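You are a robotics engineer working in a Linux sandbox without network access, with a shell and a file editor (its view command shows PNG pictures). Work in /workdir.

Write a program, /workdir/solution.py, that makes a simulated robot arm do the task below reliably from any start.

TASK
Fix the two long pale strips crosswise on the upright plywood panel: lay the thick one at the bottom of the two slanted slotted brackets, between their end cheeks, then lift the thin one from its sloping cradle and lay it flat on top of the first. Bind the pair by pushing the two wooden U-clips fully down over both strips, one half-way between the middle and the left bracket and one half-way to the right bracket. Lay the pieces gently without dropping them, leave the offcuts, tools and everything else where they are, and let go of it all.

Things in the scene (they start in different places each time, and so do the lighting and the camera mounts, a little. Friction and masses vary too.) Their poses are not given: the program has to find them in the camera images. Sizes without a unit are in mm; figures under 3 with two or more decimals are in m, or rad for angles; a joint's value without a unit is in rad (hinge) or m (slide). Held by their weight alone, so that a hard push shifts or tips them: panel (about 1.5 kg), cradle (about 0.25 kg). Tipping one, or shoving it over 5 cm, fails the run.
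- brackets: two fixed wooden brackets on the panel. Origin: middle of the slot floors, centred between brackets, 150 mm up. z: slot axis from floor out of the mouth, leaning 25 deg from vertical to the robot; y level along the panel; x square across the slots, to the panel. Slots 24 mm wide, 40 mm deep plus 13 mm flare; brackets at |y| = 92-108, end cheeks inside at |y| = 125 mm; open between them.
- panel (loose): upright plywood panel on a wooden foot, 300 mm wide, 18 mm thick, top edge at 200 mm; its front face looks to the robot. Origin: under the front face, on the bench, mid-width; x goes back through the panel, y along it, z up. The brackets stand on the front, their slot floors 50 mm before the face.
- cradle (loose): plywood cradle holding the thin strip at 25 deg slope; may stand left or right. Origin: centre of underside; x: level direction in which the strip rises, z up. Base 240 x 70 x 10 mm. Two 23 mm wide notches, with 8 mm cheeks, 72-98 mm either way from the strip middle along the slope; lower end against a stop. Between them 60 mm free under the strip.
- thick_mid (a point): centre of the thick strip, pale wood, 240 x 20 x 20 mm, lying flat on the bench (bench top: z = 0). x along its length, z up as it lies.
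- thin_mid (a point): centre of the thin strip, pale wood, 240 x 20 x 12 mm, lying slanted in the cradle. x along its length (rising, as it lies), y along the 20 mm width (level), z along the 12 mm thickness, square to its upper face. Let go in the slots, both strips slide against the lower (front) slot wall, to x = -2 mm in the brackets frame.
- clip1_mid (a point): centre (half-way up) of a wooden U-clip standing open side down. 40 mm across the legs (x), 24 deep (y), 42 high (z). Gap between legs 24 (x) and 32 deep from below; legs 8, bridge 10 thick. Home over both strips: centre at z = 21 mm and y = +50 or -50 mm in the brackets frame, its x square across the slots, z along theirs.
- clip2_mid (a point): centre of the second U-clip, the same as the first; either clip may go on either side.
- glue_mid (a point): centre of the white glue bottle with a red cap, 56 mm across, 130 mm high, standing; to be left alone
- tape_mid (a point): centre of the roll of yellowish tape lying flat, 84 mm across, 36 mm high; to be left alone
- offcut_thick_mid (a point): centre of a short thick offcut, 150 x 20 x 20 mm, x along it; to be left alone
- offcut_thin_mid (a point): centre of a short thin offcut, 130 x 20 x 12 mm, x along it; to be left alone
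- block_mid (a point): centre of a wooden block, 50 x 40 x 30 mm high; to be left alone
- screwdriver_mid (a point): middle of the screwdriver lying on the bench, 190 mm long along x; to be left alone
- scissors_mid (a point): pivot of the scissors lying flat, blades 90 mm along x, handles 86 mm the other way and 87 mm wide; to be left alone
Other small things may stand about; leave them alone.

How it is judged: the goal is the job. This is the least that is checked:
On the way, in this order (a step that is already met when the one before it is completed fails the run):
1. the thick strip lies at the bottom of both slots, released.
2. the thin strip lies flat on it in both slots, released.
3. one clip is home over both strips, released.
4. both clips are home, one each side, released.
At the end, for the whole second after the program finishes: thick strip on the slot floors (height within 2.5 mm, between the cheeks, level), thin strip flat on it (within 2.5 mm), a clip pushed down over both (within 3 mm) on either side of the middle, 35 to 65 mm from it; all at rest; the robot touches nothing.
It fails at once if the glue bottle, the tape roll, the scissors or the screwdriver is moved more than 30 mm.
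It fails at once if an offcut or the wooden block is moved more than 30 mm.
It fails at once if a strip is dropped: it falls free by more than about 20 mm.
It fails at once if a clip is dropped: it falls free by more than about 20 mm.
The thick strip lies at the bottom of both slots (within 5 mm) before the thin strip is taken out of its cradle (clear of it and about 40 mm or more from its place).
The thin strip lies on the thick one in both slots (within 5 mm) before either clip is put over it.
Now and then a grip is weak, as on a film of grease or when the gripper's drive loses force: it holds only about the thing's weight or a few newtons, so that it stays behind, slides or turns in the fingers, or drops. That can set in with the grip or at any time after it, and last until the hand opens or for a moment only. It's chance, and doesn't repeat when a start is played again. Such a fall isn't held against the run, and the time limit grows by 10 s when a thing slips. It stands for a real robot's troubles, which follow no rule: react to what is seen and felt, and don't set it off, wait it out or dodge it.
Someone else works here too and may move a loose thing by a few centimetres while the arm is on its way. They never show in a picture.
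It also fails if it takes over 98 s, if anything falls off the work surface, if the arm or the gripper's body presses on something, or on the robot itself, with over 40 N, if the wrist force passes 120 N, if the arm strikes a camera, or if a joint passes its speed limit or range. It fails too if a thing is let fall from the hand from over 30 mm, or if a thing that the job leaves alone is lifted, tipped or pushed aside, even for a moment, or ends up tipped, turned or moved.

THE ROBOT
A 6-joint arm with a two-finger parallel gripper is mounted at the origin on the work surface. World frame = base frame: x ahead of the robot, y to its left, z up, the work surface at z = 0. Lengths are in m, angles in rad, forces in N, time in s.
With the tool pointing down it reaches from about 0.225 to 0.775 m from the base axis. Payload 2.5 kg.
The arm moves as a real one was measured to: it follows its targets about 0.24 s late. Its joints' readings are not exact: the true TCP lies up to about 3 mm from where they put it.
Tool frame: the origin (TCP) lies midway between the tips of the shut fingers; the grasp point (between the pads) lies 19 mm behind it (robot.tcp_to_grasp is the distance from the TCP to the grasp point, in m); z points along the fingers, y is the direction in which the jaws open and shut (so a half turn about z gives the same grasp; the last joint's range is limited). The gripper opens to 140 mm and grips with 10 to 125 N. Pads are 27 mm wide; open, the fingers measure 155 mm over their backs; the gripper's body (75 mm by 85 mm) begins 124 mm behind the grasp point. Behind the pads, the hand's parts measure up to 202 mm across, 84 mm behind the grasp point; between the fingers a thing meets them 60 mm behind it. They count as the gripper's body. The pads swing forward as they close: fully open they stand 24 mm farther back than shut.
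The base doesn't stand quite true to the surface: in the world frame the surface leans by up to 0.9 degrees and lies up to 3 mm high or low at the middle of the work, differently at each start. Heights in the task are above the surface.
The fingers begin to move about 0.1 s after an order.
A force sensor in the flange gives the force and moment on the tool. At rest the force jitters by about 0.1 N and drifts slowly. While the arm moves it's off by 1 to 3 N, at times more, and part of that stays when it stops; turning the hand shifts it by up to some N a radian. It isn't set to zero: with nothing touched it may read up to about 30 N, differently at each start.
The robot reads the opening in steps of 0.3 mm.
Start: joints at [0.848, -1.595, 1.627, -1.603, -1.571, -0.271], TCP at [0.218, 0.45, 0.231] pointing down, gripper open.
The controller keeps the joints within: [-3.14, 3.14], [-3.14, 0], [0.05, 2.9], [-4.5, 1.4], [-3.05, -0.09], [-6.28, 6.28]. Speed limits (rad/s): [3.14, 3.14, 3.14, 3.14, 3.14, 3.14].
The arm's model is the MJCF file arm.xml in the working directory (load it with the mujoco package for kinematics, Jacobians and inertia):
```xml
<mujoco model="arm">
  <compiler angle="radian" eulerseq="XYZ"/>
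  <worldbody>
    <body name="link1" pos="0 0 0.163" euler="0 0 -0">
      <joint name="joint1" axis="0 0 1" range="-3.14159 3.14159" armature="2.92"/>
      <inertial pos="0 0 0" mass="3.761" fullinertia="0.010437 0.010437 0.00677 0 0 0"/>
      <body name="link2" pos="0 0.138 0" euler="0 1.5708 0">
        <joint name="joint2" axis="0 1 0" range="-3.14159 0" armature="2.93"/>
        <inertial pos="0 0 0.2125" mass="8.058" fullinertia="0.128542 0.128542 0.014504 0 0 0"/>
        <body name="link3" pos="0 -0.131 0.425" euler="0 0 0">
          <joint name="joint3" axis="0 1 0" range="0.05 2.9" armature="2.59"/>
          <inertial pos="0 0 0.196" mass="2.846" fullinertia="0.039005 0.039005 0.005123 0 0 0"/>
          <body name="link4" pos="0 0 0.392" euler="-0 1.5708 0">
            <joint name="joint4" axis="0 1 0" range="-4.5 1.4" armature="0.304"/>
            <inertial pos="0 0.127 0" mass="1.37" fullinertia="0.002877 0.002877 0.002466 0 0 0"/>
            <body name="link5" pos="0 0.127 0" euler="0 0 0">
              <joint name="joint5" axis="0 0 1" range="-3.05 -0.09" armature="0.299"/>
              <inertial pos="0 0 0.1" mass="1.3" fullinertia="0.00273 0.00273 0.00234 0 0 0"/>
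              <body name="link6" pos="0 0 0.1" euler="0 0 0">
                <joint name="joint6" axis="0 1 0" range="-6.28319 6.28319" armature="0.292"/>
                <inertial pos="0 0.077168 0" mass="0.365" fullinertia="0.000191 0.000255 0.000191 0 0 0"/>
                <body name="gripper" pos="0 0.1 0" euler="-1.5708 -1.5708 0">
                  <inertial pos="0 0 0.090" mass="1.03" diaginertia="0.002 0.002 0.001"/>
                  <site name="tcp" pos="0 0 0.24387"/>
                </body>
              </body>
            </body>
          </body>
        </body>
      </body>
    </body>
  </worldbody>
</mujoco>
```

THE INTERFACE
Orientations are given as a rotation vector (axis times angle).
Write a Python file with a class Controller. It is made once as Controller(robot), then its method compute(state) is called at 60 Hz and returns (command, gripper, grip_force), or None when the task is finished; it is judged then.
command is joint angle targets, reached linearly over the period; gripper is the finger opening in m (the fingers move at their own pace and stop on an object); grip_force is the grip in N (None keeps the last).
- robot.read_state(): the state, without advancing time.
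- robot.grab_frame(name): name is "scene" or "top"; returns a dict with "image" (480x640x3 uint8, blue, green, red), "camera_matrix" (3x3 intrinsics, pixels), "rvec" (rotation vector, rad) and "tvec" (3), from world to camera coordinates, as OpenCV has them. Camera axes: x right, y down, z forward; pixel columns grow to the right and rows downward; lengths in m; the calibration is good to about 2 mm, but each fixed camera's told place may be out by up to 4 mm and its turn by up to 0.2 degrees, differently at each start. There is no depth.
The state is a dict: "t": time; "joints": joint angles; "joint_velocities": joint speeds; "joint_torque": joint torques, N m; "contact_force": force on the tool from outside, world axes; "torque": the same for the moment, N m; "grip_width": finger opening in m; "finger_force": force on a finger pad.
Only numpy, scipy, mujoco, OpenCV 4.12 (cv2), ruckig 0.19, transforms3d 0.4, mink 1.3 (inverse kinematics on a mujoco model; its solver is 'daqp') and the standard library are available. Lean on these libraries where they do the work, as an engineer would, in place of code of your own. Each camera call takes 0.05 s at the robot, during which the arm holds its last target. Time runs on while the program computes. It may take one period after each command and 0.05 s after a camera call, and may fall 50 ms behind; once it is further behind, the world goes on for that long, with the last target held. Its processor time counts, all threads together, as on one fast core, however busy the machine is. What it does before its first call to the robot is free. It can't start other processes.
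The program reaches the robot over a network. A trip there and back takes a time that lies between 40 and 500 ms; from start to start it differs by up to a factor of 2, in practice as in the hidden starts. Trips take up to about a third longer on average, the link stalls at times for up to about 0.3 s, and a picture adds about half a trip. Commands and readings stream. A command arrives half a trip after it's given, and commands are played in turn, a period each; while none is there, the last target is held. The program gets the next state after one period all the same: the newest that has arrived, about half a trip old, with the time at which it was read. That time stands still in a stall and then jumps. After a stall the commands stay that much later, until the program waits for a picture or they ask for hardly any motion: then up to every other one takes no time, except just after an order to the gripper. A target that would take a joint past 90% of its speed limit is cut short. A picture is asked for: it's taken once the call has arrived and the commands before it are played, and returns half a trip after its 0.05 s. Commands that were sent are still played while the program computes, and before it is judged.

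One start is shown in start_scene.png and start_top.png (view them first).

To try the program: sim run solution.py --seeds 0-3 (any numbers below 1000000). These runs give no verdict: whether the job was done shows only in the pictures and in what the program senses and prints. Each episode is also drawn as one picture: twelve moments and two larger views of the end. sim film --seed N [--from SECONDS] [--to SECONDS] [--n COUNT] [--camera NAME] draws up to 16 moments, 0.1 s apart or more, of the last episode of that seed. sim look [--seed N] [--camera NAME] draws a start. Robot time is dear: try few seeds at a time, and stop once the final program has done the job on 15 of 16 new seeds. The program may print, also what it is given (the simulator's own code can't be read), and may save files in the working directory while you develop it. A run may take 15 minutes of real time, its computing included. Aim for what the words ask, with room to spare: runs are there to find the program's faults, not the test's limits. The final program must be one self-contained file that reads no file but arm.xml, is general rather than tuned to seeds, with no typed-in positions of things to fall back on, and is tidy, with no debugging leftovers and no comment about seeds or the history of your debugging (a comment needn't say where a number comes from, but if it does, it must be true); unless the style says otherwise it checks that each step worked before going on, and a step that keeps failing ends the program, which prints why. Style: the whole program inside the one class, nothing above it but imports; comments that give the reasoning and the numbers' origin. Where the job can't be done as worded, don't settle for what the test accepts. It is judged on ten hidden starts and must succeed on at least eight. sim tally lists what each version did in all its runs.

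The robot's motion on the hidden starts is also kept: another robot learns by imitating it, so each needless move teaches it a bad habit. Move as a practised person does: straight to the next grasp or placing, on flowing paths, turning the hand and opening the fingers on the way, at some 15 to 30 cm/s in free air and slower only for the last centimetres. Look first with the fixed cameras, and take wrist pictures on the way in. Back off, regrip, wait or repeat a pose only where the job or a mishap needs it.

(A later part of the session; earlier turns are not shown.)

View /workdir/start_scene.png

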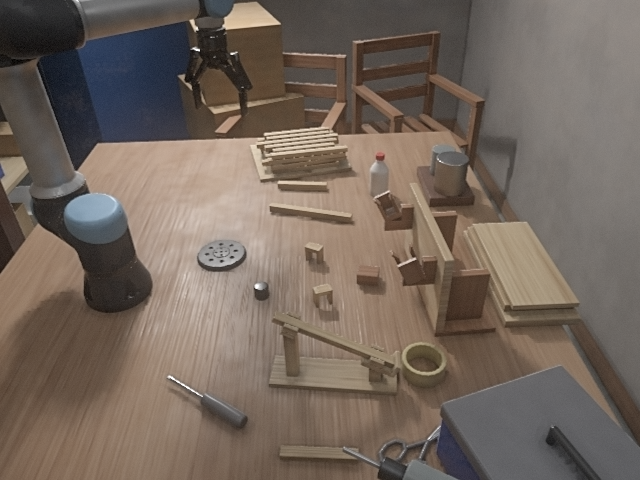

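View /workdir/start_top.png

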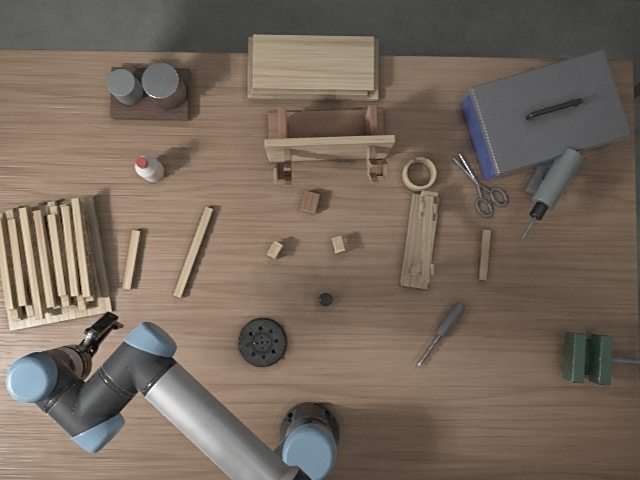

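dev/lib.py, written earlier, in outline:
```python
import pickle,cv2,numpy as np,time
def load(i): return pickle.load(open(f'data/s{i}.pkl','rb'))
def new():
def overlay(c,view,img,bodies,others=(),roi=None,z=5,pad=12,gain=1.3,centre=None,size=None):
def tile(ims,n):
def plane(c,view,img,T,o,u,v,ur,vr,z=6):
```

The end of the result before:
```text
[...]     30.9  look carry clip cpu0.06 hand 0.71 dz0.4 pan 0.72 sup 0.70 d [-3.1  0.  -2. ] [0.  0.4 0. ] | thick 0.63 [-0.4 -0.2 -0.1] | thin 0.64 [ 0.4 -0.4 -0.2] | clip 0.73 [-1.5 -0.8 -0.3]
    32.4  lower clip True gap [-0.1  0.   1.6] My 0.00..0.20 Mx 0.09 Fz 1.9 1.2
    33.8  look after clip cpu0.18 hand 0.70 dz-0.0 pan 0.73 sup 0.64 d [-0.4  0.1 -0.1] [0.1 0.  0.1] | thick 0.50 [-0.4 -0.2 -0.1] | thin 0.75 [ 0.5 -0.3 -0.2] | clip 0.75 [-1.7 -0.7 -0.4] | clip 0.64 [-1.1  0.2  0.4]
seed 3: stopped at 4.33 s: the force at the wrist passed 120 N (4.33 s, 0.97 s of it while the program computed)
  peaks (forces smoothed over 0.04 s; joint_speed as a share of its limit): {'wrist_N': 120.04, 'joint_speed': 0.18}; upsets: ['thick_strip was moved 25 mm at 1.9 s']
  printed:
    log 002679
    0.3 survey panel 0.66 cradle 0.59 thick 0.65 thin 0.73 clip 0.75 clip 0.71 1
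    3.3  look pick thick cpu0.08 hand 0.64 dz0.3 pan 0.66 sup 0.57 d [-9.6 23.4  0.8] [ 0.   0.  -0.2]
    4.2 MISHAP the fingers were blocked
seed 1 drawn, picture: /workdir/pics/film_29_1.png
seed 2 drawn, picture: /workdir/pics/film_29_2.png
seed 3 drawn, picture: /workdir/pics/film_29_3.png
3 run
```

```bash
cd /workdir/dev; cat >> lib.py <<'E'
def run(id): return pickle.load(open(f'data/r_{id}.pkl','rb'))
def restore(P):
    c=new();c.errors=P['errors'];c.error_cov=P['cov'];c.state=P['state']
    B=[c.body(k,np.linalg.inv(c.bench())@W,c.FLAT) for k,W in P['things']]
    return c,B,[c.develop(n,P['frames'][n]) for n in('top','scene')]
def show(id,ks,size=(150,130),z=4,out='/tmp/a.png',at=None):
    ims=[]
    for k in ks:
        P=run(id)['pics'][k];c,B,V=restore(P);h=c.hand()
        for v,n in zip(V,('top','scene')):
            ims.append(overlay(c,v,P['frames'][n]['image'],[*B,h],z=z,gain=1.15,centre=c.world(h if at is None else B[at])[:3,3],size=size))
    if out: cv2.imwrite(out,tile(ims,2 if len(ims)<6 else 4))
    return ims
def trace(id,t0,t1,step=3):
    c=new()
    for tag,s,q,o in run(id)['log'][::step]:
        if t0<=s['t']<=t1: print(tag,'%.2f'%s['t'],c.tool_pose(q)[:3,3]*1000,c.tool_pose(s['joints'])[:3,3]*1000,s['contact_force'],s['torque'],'%.1f %.1f %.1f'%(o*1000,s['grip_width']*1000,s['finger_force']))
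E
python -c "
from lib import *
cv2.imwrite('/tmp/a.png',tile(show('002679',[1])+show('999590',[3])+show('999590',[4],at=1,size=(200,150),z=3),2))
trace('002679',3.3,5);trace('999590',12,13.8)"
```

View /tmp/a.png

```text
pick thick 3.42 [465.21 285.37  50.07] [465.2  285.35  50.1 ] [ 6.29 -1.7   0.49] [-0.03 -0.06 -0.01] 46.0 45.9 0.0
pick thick 3.48 [465.05 285.79  50.01] [465.21 285.35  50.1 ] [ 6.5  -1.61  0.3 ] [-0.03 -0.05 -0.02] 46.0 45.9 0.0
pick thick 3.52 [464.52 287.17  49.78] [465.21 285.34  50.08] [ 6.23 -2.07  0.4 ] [-0.03 -0.05 -0.02] 46.0 45.9 0.0
pick thick 3.57 [463.42 290.04  49.27] [465.22 285.35  50.08] [ 6.3  -2.01  0.68] [-0.03 -0.06 -0.02] 46.0 45.9 0.0
pick thick 3.62 [461.77 294.34  48.35] [465.14 285.51  50.05] [ 6.27 -2.2   0.28] [-0.06 -0.06 -0.01] 46.0 45.9 0.0
pick thick 3.67 [459.82 299.44  46.9 ] [464.98 286.02  49.97] [ 6.15 -2.5   0.37] [-0.09 -0.08 -0.02] 46.0 45.9 0.0
pick thick 3.73 [457.86 304.62  44.64] [464.48 287.41  49.75] [ 6.64 -1.83  0.84] [-0.1  -0.07 -0.01] 46.0 45.9 0.0
pick thick 3.77 [456.4  308.63  40.59] [463.55 289.88  49.29] [ 6.99 -2.45  0.78] [-0.11 -0.09 -0.03] 46.0 45.9 0.0
pick thick 3.83 [456.4  308.94  34.63] [462.23 293.4   48.5 ] [ 7.11 -2.16  0.33] [-0.09 -0.08 -0.02] 46.0 45.9 0.0
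pick thick 3.86 [456.52 308.96  28.63] [461.19 296.25  47.74] [ 5.96 -1.42  0.02] [-0.07 -0.06 -0.01] 46.0 45.9 0.0
pick thick 3.92 [456.65 308.97  22.63] [458.97 302.32  45.12] [ 7.05 -0.65  2.04] [ 0.03 -0.01 -0.03] 46.0 45.9 0.0
pick thick 3.96 [456.77 308.99  16.91] [458.1  304.82  42.94] [ 6.1  -0.59  1.81] [ 0.15  0.02 -0.01] 46.0 45.9 0.0
pick thick 4.03 [456.87 309.    12.06] [457.19 307.41  36.77] [ 6.65 -1.83  0.85] [ 0.04 -0.02 -0.02] 46.0 45.9 0.0
pick thick 4.08 [456.94 309.01   8.71] [456.94 308.21  31.31] [ 5.57 -1.74  1.01] [ 0.01 -0.03 -0.01] 46.0 45.9 0.0
pick thick 4.12 [456.97 309.01   7.03] [456.86 308.59  25.62] [ 6.69 -1.65  0.43] [-0.01 -0.05 -0.03] 46.0 45.9 0.0
pick thick 4.17 [456.98 309.01   6.48] [456.83 308.78  20.07] [ 7.1  -1.13 -0.01] [-0.02 -0.05 -0.02] 46.0 45.9 0.0
pick thin 12.02 [ 477.8  -304.72  103.56] [ 487.48 -305.56  124.11] [ -0.97 -13.04  -4.24] [-0.2  -0.76 -0.17] 46.0 45.9 0.0
pick thin 12.07 [ 475.68 -304.57   99.16] [ 485.27 -305.36  119.2 ] [ -2.29 -12.06  -4.51] [-0.2  -0.76 -0.17] 46.0 45.9 0.0
pick thin 12.11 [ 474.2  -304.46   96.09] [ 483.26 -305.2   114.92] [ -2.57 -11.96  -5.4 ] [-0.2  -0.75 -0.16] 46.0 45.9 0.0
pick thin 12.17 [ 473.46 -304.41   94.54] [ 480.41 -304.97  108.93] [ -2.94 -11.45  -5.19] [-0.2  -0.76 -0.15] 46.0 45.9 0.0
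pick thin 12.22 [ 473.21 -304.39   94.02] [ 478.1  -304.78  104.17] [ -2.46 -11.86  -3.76] [-0.21 -0.75 -0.16] 46.0 45.9 0.0
pick thin 12.27 [ 473.18 -304.39   93.96] [ 476.15 -304.6   100.21] [ -3.08 -11.63  -5.33] [-0.21 -0.76 -0.17] 46.0 45.9 0.0
pick thin 12.32 [ 473.18 -304.39   93.96] [ 474.75 -304.44   97.37] [ -3.06 -12.6   -5.12] [-0.21 -0.75 -0.15] 0.0 45.9 0.0
pick thin 12.36 [ 473.18 -304.39   93.96] [ 474.02 -304.39   95.88] [ -2.95 -12.23  -4.8 ] [-0.18 -0.74 -0.15] 0.0 45.9 0.0
pick thin 12.42 [ 473.18 -304.39   93.96] [ 473.56 -304.4    94.84] [ -3.14 -12.71  -3.85] [-0.2  -0.75 -0.16] 0.0 45.9 0.0
pick thin 12.47 [ 473.18 -304.39   93.96] [ 473.35 -304.39   94.4 ] [ -3.07 -12.14  -3.79] [-0.19 -0.75 -0.16] 0.0 43.6 0.0
pick thin 12.52 [ 473.18 -304.39   93.96] [ 473.25 -304.39   94.18] [ -3.27 -11.98  -3.55] [-0.19 -0.74 -0.16] 0.0 32.0 0.0
pick thin 12.56 [ 473.18 -304.39   93.96] [ 473.24 -304.6    94.17] [ -3.49 -12.36  -3.39] [-0.33 -0.59 -0.1 ] 0.0 21.6 0.4
carry thin 12.62 [ 473.22 -304.39   94.06] [ 473.2  -304.43   94.05] [ -2.91 -12.05  -3.97] [-0.19 -0.76 -0.15] 0.0 18.4 28.1
carry thin 12.67 [ 473.54 -304.41   94.71] [ 473.2  -304.41   94.02] [ -3.06 -11.97  -3.38] [-0.19 -0.71 -0.16] 0.0 18.4 28.1
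carry thin 12.71 [ 474.4  -304.48   96.5 ] [ 473.19 -304.4    94.  ] [ -2.78 -12.12  -2.92] [-0.19 -0.69 -0.16] 0.0 18.4 28.1
carry thin 12.77 [ 476.04 -304.6    99.92] [ 473.22 -304.4    94.05] [ -3.06 -12.43  -3.54] [-0.23 -0.81 -0.14] 0.0 18.4 28.0
carry thin 12.82 [ 478.56 -304.78  105.14] [ 473.32 -304.32   94.27] [ -2.97 -11.92  -4.68] [-0.18 -0.79 -0.17] 0.0 18.4 25.8
carry thin 12.87 [ 481.94 -305.02  112.17] [ 473.71 -304.31   95.12] [ -3.05 -12.04  -5.43] [-0.19 -0.79 -0.15] 0.0 19.7 4.9
carry thin 12.92 [ 486.18 -305.33  120.99] [ 474.59 -304.37   97.07] [ -3.06 -12.03  -4.88] [-0.21 -0.74 -0.15] 0.0 19.7 2.6
carry thin 12.96 [ 490.61 -297.5   128.06] [ 475.89 -304.48   99.81] [ -3.12 -11.63  -4.95] [-0.2  -0.74 -0.16] 0.0 19.7 2.3
carry thin 13.01 [ 494.83 -286.6   133.91] [ 478.18 -304.65  104.57] [ -3.88 -13.4   -4.79] [-0.19 -0.74 -0.18] 0.0 19.7 1.8
carry thin 13.07 [ 499.06 -274.71  139.51] [ 481.95 -304.85  112.24] [ -3.42 -13.47  -5.04] [-0.37 -0.72 -0.07] 0.0 10.3 0.0
carry thin 13.11 [ 502.93 -263.37  144.51] [ 485.25 -303.17  118.3 ] [ -3.15 -13.34  -3.52] [-0.52 -0.71 -0.02] 0.0 0.6 0.0
carry thin 13.16 [ 505.65 -255.22  147.98] [ 489.38 -297.1   124.89] [ -3.95 -13.19  -4.08] [-0.36 -0.76 -0.09] 0.0 0.0 0.0
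carry thin 13.22 [ 506.92 -251.39  149.59] [ 494.29 -286.41  131.91] [ -0.86 -13.44  -3.32] [-0.26 -0.78 -0.14] 0.0 0.0 0.0
carry thin 13.27 [ 507.15 -250.67  149.88] [ 498.4  -275.98  137.53] [ -1.52 -10.45  -4.3 ] [-0.16 -0.75 -0.2 ] 0.0 0.0 0.0
carry thin 13.32 [ 507.15 -250.67  149.89] [ 501.94 -266.37  142.4 ] [-2.02 -9.66 -4.02] [-0.08 -0.68 -0.24] 0.0 0.0 0.0
carry thin 13.36 [ 507.15 -250.67  149.89] [ 504.07 -260.27  145.5 ] [ -3.21 -10.89  -3.58] [-0.06 -0.63 -0.25] 0.0 0.0 0.0
carry thin 13.41 [ 507.15 -250.67  149.89] [ 505.62 -255.69  147.82] [ -4.13 -11.86  -4.39] [-0.12 -0.61 -0.23] 0.0 0.0 0.0
carry thin 13.47 [ 507.15 -250.67  149.89] [ 506.45 -253.05  149.05] [ -3.97 -12.2   -3.89] [-0.21 -0.61 -0.18] 0.0 0.0 0.0
carry thin 13.52 [ 507.15 -250.67  149.89] [ 506.77 -251.96  149.48] [ -3.99 -11.71  -4.34] [-0.23 -0.62 -0.17] 0.0 0.0 0.0
carry thin 13.57 [ 507.15 -250.67  149.89] [ 506.94 -251.38  149.67] [ -3.82 -12.29  -4.41] [-0.25 -0.63 -0.18] 0.0 0.0 0.0
carry thin 13.61 [ 507.15 -250.67  149.89] [ 507.04 -251.12  149.76] [ -3.72 -12.4   -4.8 ] [-0.28 -0.62 -0.17] 0.0 0.0 0.0
carry thin 13.66 [ 507.15 -250.67  149.89] [ 507.08 -250.91  149.82] [ -3.86 -12.22  -4.74] [-0.26 -0.63 -0.18] 0.0 0.0 0.0
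carry thin 13.71 [ 507.15 -250.67  149.89] [ 507.12 -250.8   149.85] [ -4.02 -12.28  -4.95] [-0.27 -0.62 -0.18] 0.0 0.0 0.0
carry thin 13.77 [ 507.15 -250.67  149.89] [ 507.13 -250.74  149.86] [ -3.81 -12.06  -4.95] [-0.27 -0.62 -0.17] 0.0 0.0 0.0
```

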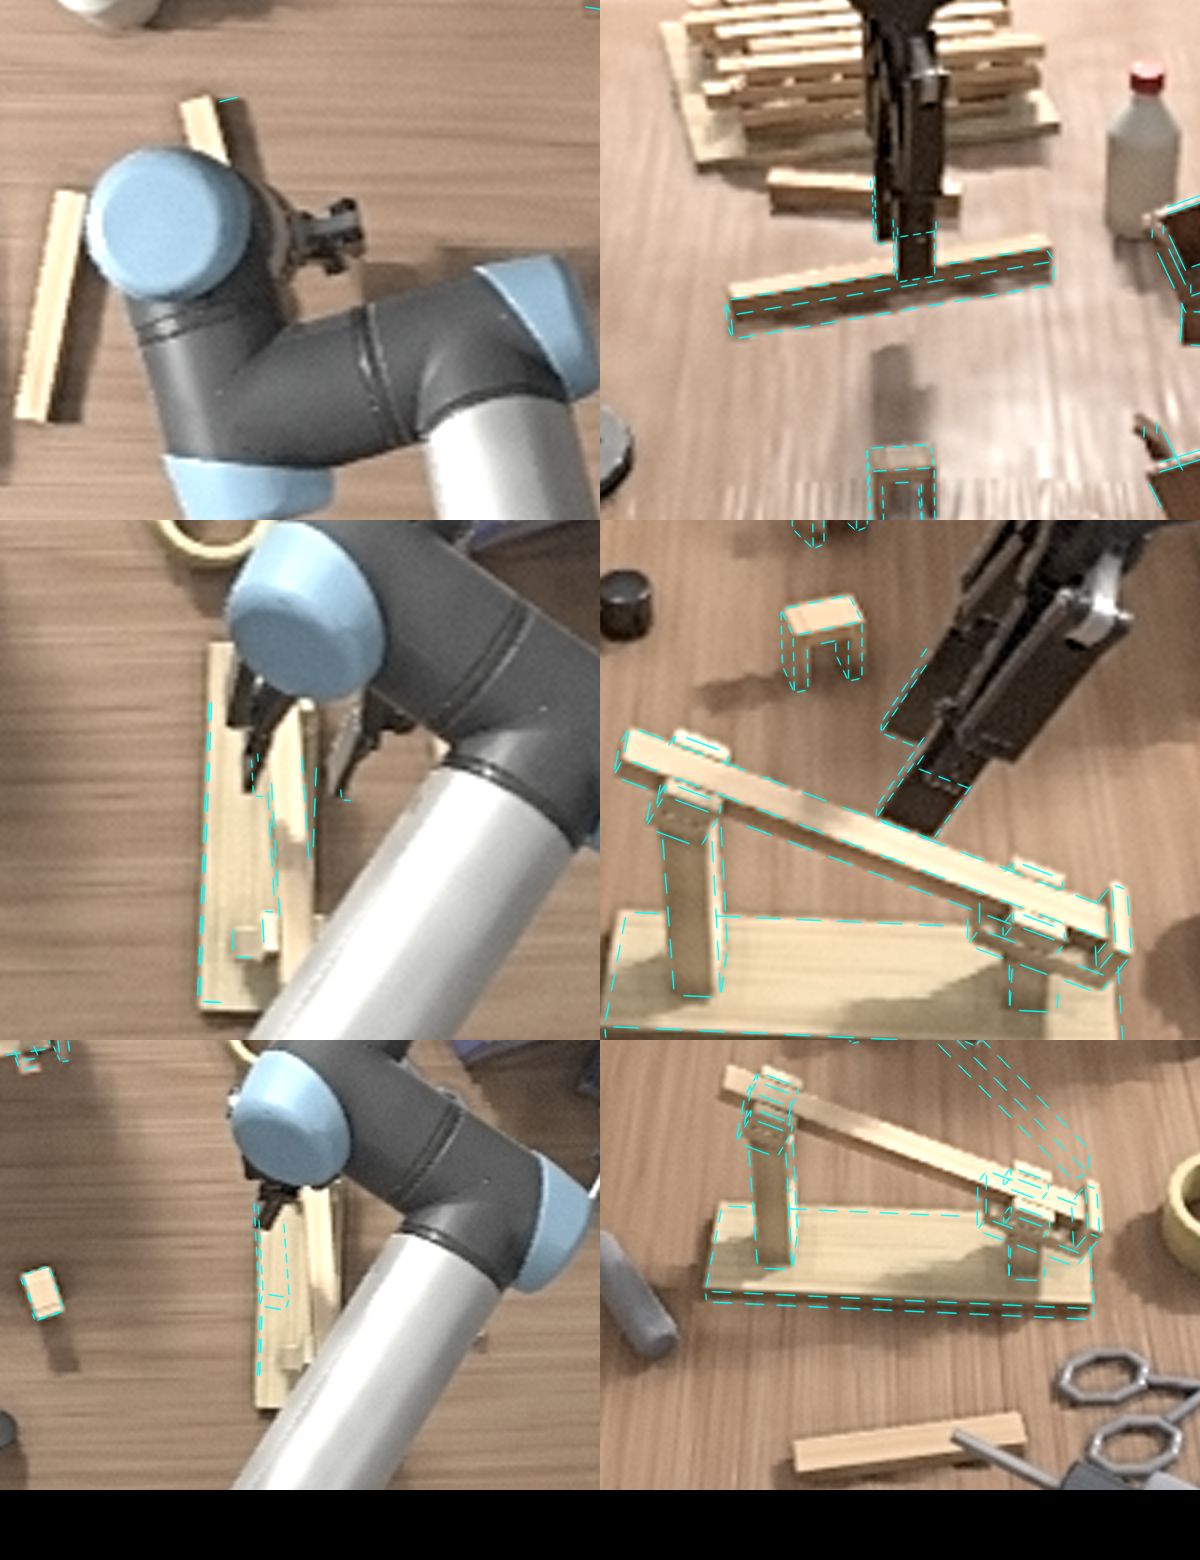

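```bash
cd /workdir/dev; cat >> lib.py <<'E'
def contact(id,step=3,tail=50):
    R=run(id);L=R['log'];i=0
    while i<len(L):
        if L[i][0].startswith('lower'):
            j=i
            while j<len(L) and L[j][0]==L[i][0]: j+=1
            P=[p for p in R['pics'] if p['state']['t']<=L[i][1]['t']][-1];c=new();c.errors=P['errors'];S=P['things'][0][1]@c.brackets
            print(L[i][0],j-i)
            for k in range(max(i,j-tail),min(len(L),j+24),step):
                _,s,q,o=L[k];print('  ',k-j,'%.2f'%s['t'],c.apply(np.linalg.inv(S),c.tool_pose(q)[:3,3])*1000,c.apply(np.linalg.inv(S),c.tool_pose(s['joints'])[:3,3])*1000,(s['contact_force']-L[i][1]['contact_force'])@S[:3,:3],(s['torque']-L[i][1]['torque'])@S[:3,:3],round(s['grip_width']*1000,1))
            i=j
        else: i+=1
E
python -c "
from lib import *
contact('948585',4,36)"
```

View /workdir/pics/film_29_2.png

```text
lower thick 112
   -36 10.12 [-0.18  0.28  8.69] [-0.28  0.3  24.91] [-0.99 -0.18  1.19] [-0.09  0.05 -0.02] 18.7
   -32 10.18 [-0.18  0.28  7.96] [-0.28  0.29 21.22] [-1.62 -0.39  2.07] [-0.09  0.02 -0.01] 18.7
   -28 10.24 [-0.18  0.28  7.71] [-0.28  0.3  17.88] [-1.24 -0.54  2.31] [-0.07  0.04 -0.02] 18.7
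   -24 10.31 [-0.17  0.28  7.25] [-0.31  0.29 14.09] [-0.63  0.22  1.15] [-0.09  0.04 -0.02] 18.7
   -20 10.38 [-0.17  0.28  6.78] [-0.39  0.28 10.99] [-1.53  0.17  1.87] [-0.08  0.04 -0.02] 18.7
   -16 10.45 [-0.17  0.28  6.31] [-0.45  0.28  9.  ] [-1.16  0.46  1.44] [-0.08  0.03 -0.01] 18.7
   -12 10.51 [-0.17  0.28  5.85] [-0.4   0.28  8.27] [-1.07  0.45  1.88] [-0.08  0.04 -0.  ] 18.7
   -8 10.58 [-0.17  0.28  5.38] [-0.34  0.28  7.61] [-0.87 -0.08  1.61] [-0.08  0.04 -0.02] 18.7
   -4 10.65 [-0.17  0.28  4.91] [-0.33  0.29  7.08] [-0.96  0.45  1.75] [-0.07  0.04 -0.  ] 18.7
   0 10.72 [-0.17  0.28  4.56] [-0.26  0.29  6.66] [-2.82  0.67  8.94] [-0.01  0.78  0.01] 18.7
   4 10.78 [-0.17  0.28  4.56] [0.02 0.32 6.55] [-2.14  0.66 10.59] [ 0.04  0.6  -0.02] 18.7
   8 10.85 [-0.17  0.28  4.56] [0.36 0.34 6.31] [-1.76  0.11 13.42] [ 0.07  0.4  -0.03] 18.7
   12 10.91 [-0.17  0.28  4.56] [0.63 0.34 6.11] [-1.29  0.01 15.4 ] [ 0.09  0.24 -0.05] 18.7
   16 10.98 [-0.17  0.28  4.56] [0.97 0.34 5.9 ] [-0.72  0.44 17.13] [ 0.1   0.08 -0.06] 18.7
   20 11.05 [-0.17  0.28  4.59] [0.19 0.32 5.12] [-0.72  0.63  2.49] [-0.08 -0.03 -0.02] 30.7
lower thin 75
   -36 17.86 [-0.58 -1.93 38.83] [-0.6  -1.92 52.37] [0.78 0.68 2.11] [ 0.06  0.01 -0.  ] 18.4
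   -32 17.93 [-0.58 -1.93 34.83] [-0.61 -1.94 48.4 ] [0.5  0.13 1.46] [ 0.06  0.02 -0.01] 18.4
   -28 17.99 [-0.57 -1.93 30.83] [-0.6  -1.93 44.42] [0.96 0.08 1.81] [ 0.06  0.01 -0.01] 18.4
   -24 18.06 [-0.57 -1.93 27.2 ] [-0.61 -1.94 40.42] [1.37 0.24 1.63] [ 0.07  0.01 -0.02] 18.4
   -20 18.12 [-0.57 -1.93 25.17] [-0.6  -1.92 36.43] [1.19 0.88 1.4 ] [ 0.08  0.01 -0.01] 18.4
   -16 18.18 [-0.57 -1.93 24.53] [-0.6  -1.92 32.95] [1.95 0.17 1.09] [ 0.08  0.02 -0.  ] 18.4
   -12 18.26 [-0.57 -1.93 24.18] [-0.67 -1.93 28.88] [2.01 0.91 1.31] [ 0.07  0.01 -0.  ] 18.4
   -8 18.32 [-0.57 -1.93 23.71] [-0.73 -1.93 26.51] [1.48 0.72 1.18] [ 0.09  0.02 -0.02] 18.4
   -4 18.38 [-0.57 -1.93 23.24] [-0.71 -1.94 25.37] [1.39 0.06 2.55] [0.14 0.06 0.  ] 18.4
   0 18.45 [-0.57 -1.93 22.89] [-0.56 -1.91 24.7 ] [0.79 0.33 3.97] [0.22 0.11 0.02] 18.4
   4 18.52 [-0.57 -1.93 22.89] [-0.4  -1.9  24.18] [-1.42  0.46  9.67] [ 0.29  0.63 -0.02] 18.4
   8 18.58 [-0.57 -1.93 22.89] [-0.11 -1.85 24.02] [-0.43  0.86 11.7 ] [ 0.41  0.43 -0.04] 18.4
   12 18.66 [-0.57 -1.93 22.89] [ 0.1  -1.83 23.8 ] [1.47 0.7  2.15] [ 0.1  -0.08 -0.02] 20.7
   16 18.73 [-0.57 -1.93 23.14] [-0.5  -1.91 23.14] [1.43 0.67 1.48] [ 0.07 -0.02 -0.01] 34.9
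   20 18.79 [-0.57 -1.93 24.87] [-0.57 -1.94 22.96] [1.23 0.69 1.78] [ 0.08 -0.03 -0.02] 35.9
lower clip 93
   -36 24.59 [-2.09 48.9  23.98] [-2.14 48.94 36.61] [-0.83 -0.01  0.34] [ 0.16  0.1  -0.06] 38.8
   -32 24.66 [-2.09 48.9  23.33] [-2.13 48.96 32.86] [-1.13 -0.48  0.68] [ 0.17  0.11 -0.07] 38.8
   -28 24.73 [-2.09 48.9  22.98] [-2.15 48.98 29.16] [-1.91 -0.56 -0.04] [ 0.18  0.09 -0.07] 38.8
   -24 24.79 [-2.09 48.9  22.51] [-2.21 48.97 26.24] [-1.62 -0.29  0.08] [ 0.17  0.1  -0.08] 38.8
   -20 24.86 [-2.09 48.9  22.05] [-2.27 48.95 24.47] [-1.35 -0.37  0.69] [ 0.17  0.1  -0.08] 38.8
   -16 24.92 [-2.09 48.9  21.58] [-2.23 48.92 23.69] [-1.3  -0.25  0.36] [ 0.16  0.11 -0.08] 38.8
   -12 24.99 [-2.09 48.9  21.11] [-2.18 48.91 23.  ] [-1.37  0.21  0.71] [ 0.17  0.1  -0.09] 38.8
   -8 25.05 [-2.09 48.9  20.65] [-2.16 48.9  22.53] [-1.68 -0.41  0.35] [ 0.17  0.11 -0.08] 38.8
   -4 25.06 [-2.09 48.9  20.18] [-2.15 48.92 22.48] [-1.69 -0.32  0.99] [ 0.16  0.13 -0.09] 38.8
   0 25.19 [-2.09 48.9  19.83] [-1.65 48.96 22.03] [-2.54  0.35  9.49] [ 0.13  0.47 -0.12] 38.8
   4 25.26 [-2.09 48.9  19.83] [-1.39 49.04 21.81] [-1.99  0.55 11.5 ] [ 0.2   0.32 -0.1 ] 38.8
   8 25.32 [-2.09 48.9  19.83] [-1.16 49.07 21.63] [-2.22  0.74 12.95] [ 0.21  0.22 -0.1 ] 38.8
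   12 25.38 [-2.09 48.9  19.83] [-0.97 49.1  21.48] [-1.8   0.58 14.82] [ 0.21  0.12 -0.09] 38.8
   16 25.45 [-2.09 48.9  19.83] [-0.74 49.14 21.32] [-1.63  1.   16.15] [ 0.24 -0.03 -0.09] 38.8
   20 25.52 [-2.09 48.9  19.86] [-1.37 49.05 20.68] [-2.01 -0.48  0.68] [ 0.15  0.13 -0.08] 46.8
lower clip 83
   -36 31.77 [ -1.85 -46.66  32.12] [ -1.88 -46.68  45.72] [-1.33 -0.43  0.55] [-0.05  0.19 -0.01] 38.8
   -32 31.84 [ -1.85 -46.66  28.12] [ -1.87 -46.66  41.74] [-1.86  0.13  0.54] [-0.05  0.18 -0.01] 38.8
   -28 31.91 [ -1.85 -46.66  24.35] [ -1.86 -46.67  37.75] [-1.96  0.4   1.22] [-0.05  0.17 -0.01] 38.8
   -24 31.98 [ -1.85 -46.66  21.98] [ -1.85 -46.66  33.75] [-1.81 -0.12  0.04] [-0.05  0.19 -0.02] 38.8
   -20 32.03 [ -1.85 -46.66  21.17] [ -1.88 -46.66  30.24] [-2.21  0.65  1.19] [-0.05  0.17 -0.02] 38.8
   -16 32.10 [ -1.85 -46.66  20.88] [ -1.91 -46.66  26.45] [-2.05 -0.29  0.52] [-0.04  0.18 -0.01] 38.8
   -12 32.17 [ -1.85 -46.66  20.41] [ -1.98 -46.65  23.7 ] [-1.73  0.79  0.63] [-0.04  0.18  0.  ] 38.8
   -8 32.23 [ -1.85 -46.66  19.95] [ -2.02 -46.64  22.11] [-1.42  0.13  1.05] [-0.04  0.19 -0.  ] 38.8
   -4 32.30 [ -1.85 -46.66  19.48] [ -1.96 -46.66  21.32] [-1.41  0.42  0.89] [-0.05  0.17 -0.01] 38.8
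   0 32.38 [ -1.85 -46.66  19.13] [ -1.9  -46.65  20.69] [-3.35  0.48  7.39] [ 0.01  0.76 -0.  ] 38.8
   4 32.44 [ -1.85 -46.66  19.13] [ -1.51 -46.69  20.55] [-3.19  0.   10.14] [-0.11  0.63 -0.  ] 38.8
   8 32.48 [ -1.85 -46.66  19.13] [ -1.36 -46.73  20.44] [-2.94 -0.34 11.92] [-0.14  0.57 -0.01] 38.8
   12 32.58 [ -1.85 -46.66  19.13] [ -1.04 -46.76  20.13] [-1.48  0.23  2.23] [ 0.   0.1 -0. ] 41.3
   16 32.64 [ -1.85 -46.66  19.38] [ -1.75 -46.67  19.39] [-2.02  0.09  0.99] [-0.06  0.14  0.01] 54.9
   20 32.71 [ -1.85 -46.66  21.11] [ -1.82 -46.66  19.22] [-1.57 -0.06  1.4 ] [-0.06  0.13 -0.02] 55.9
```

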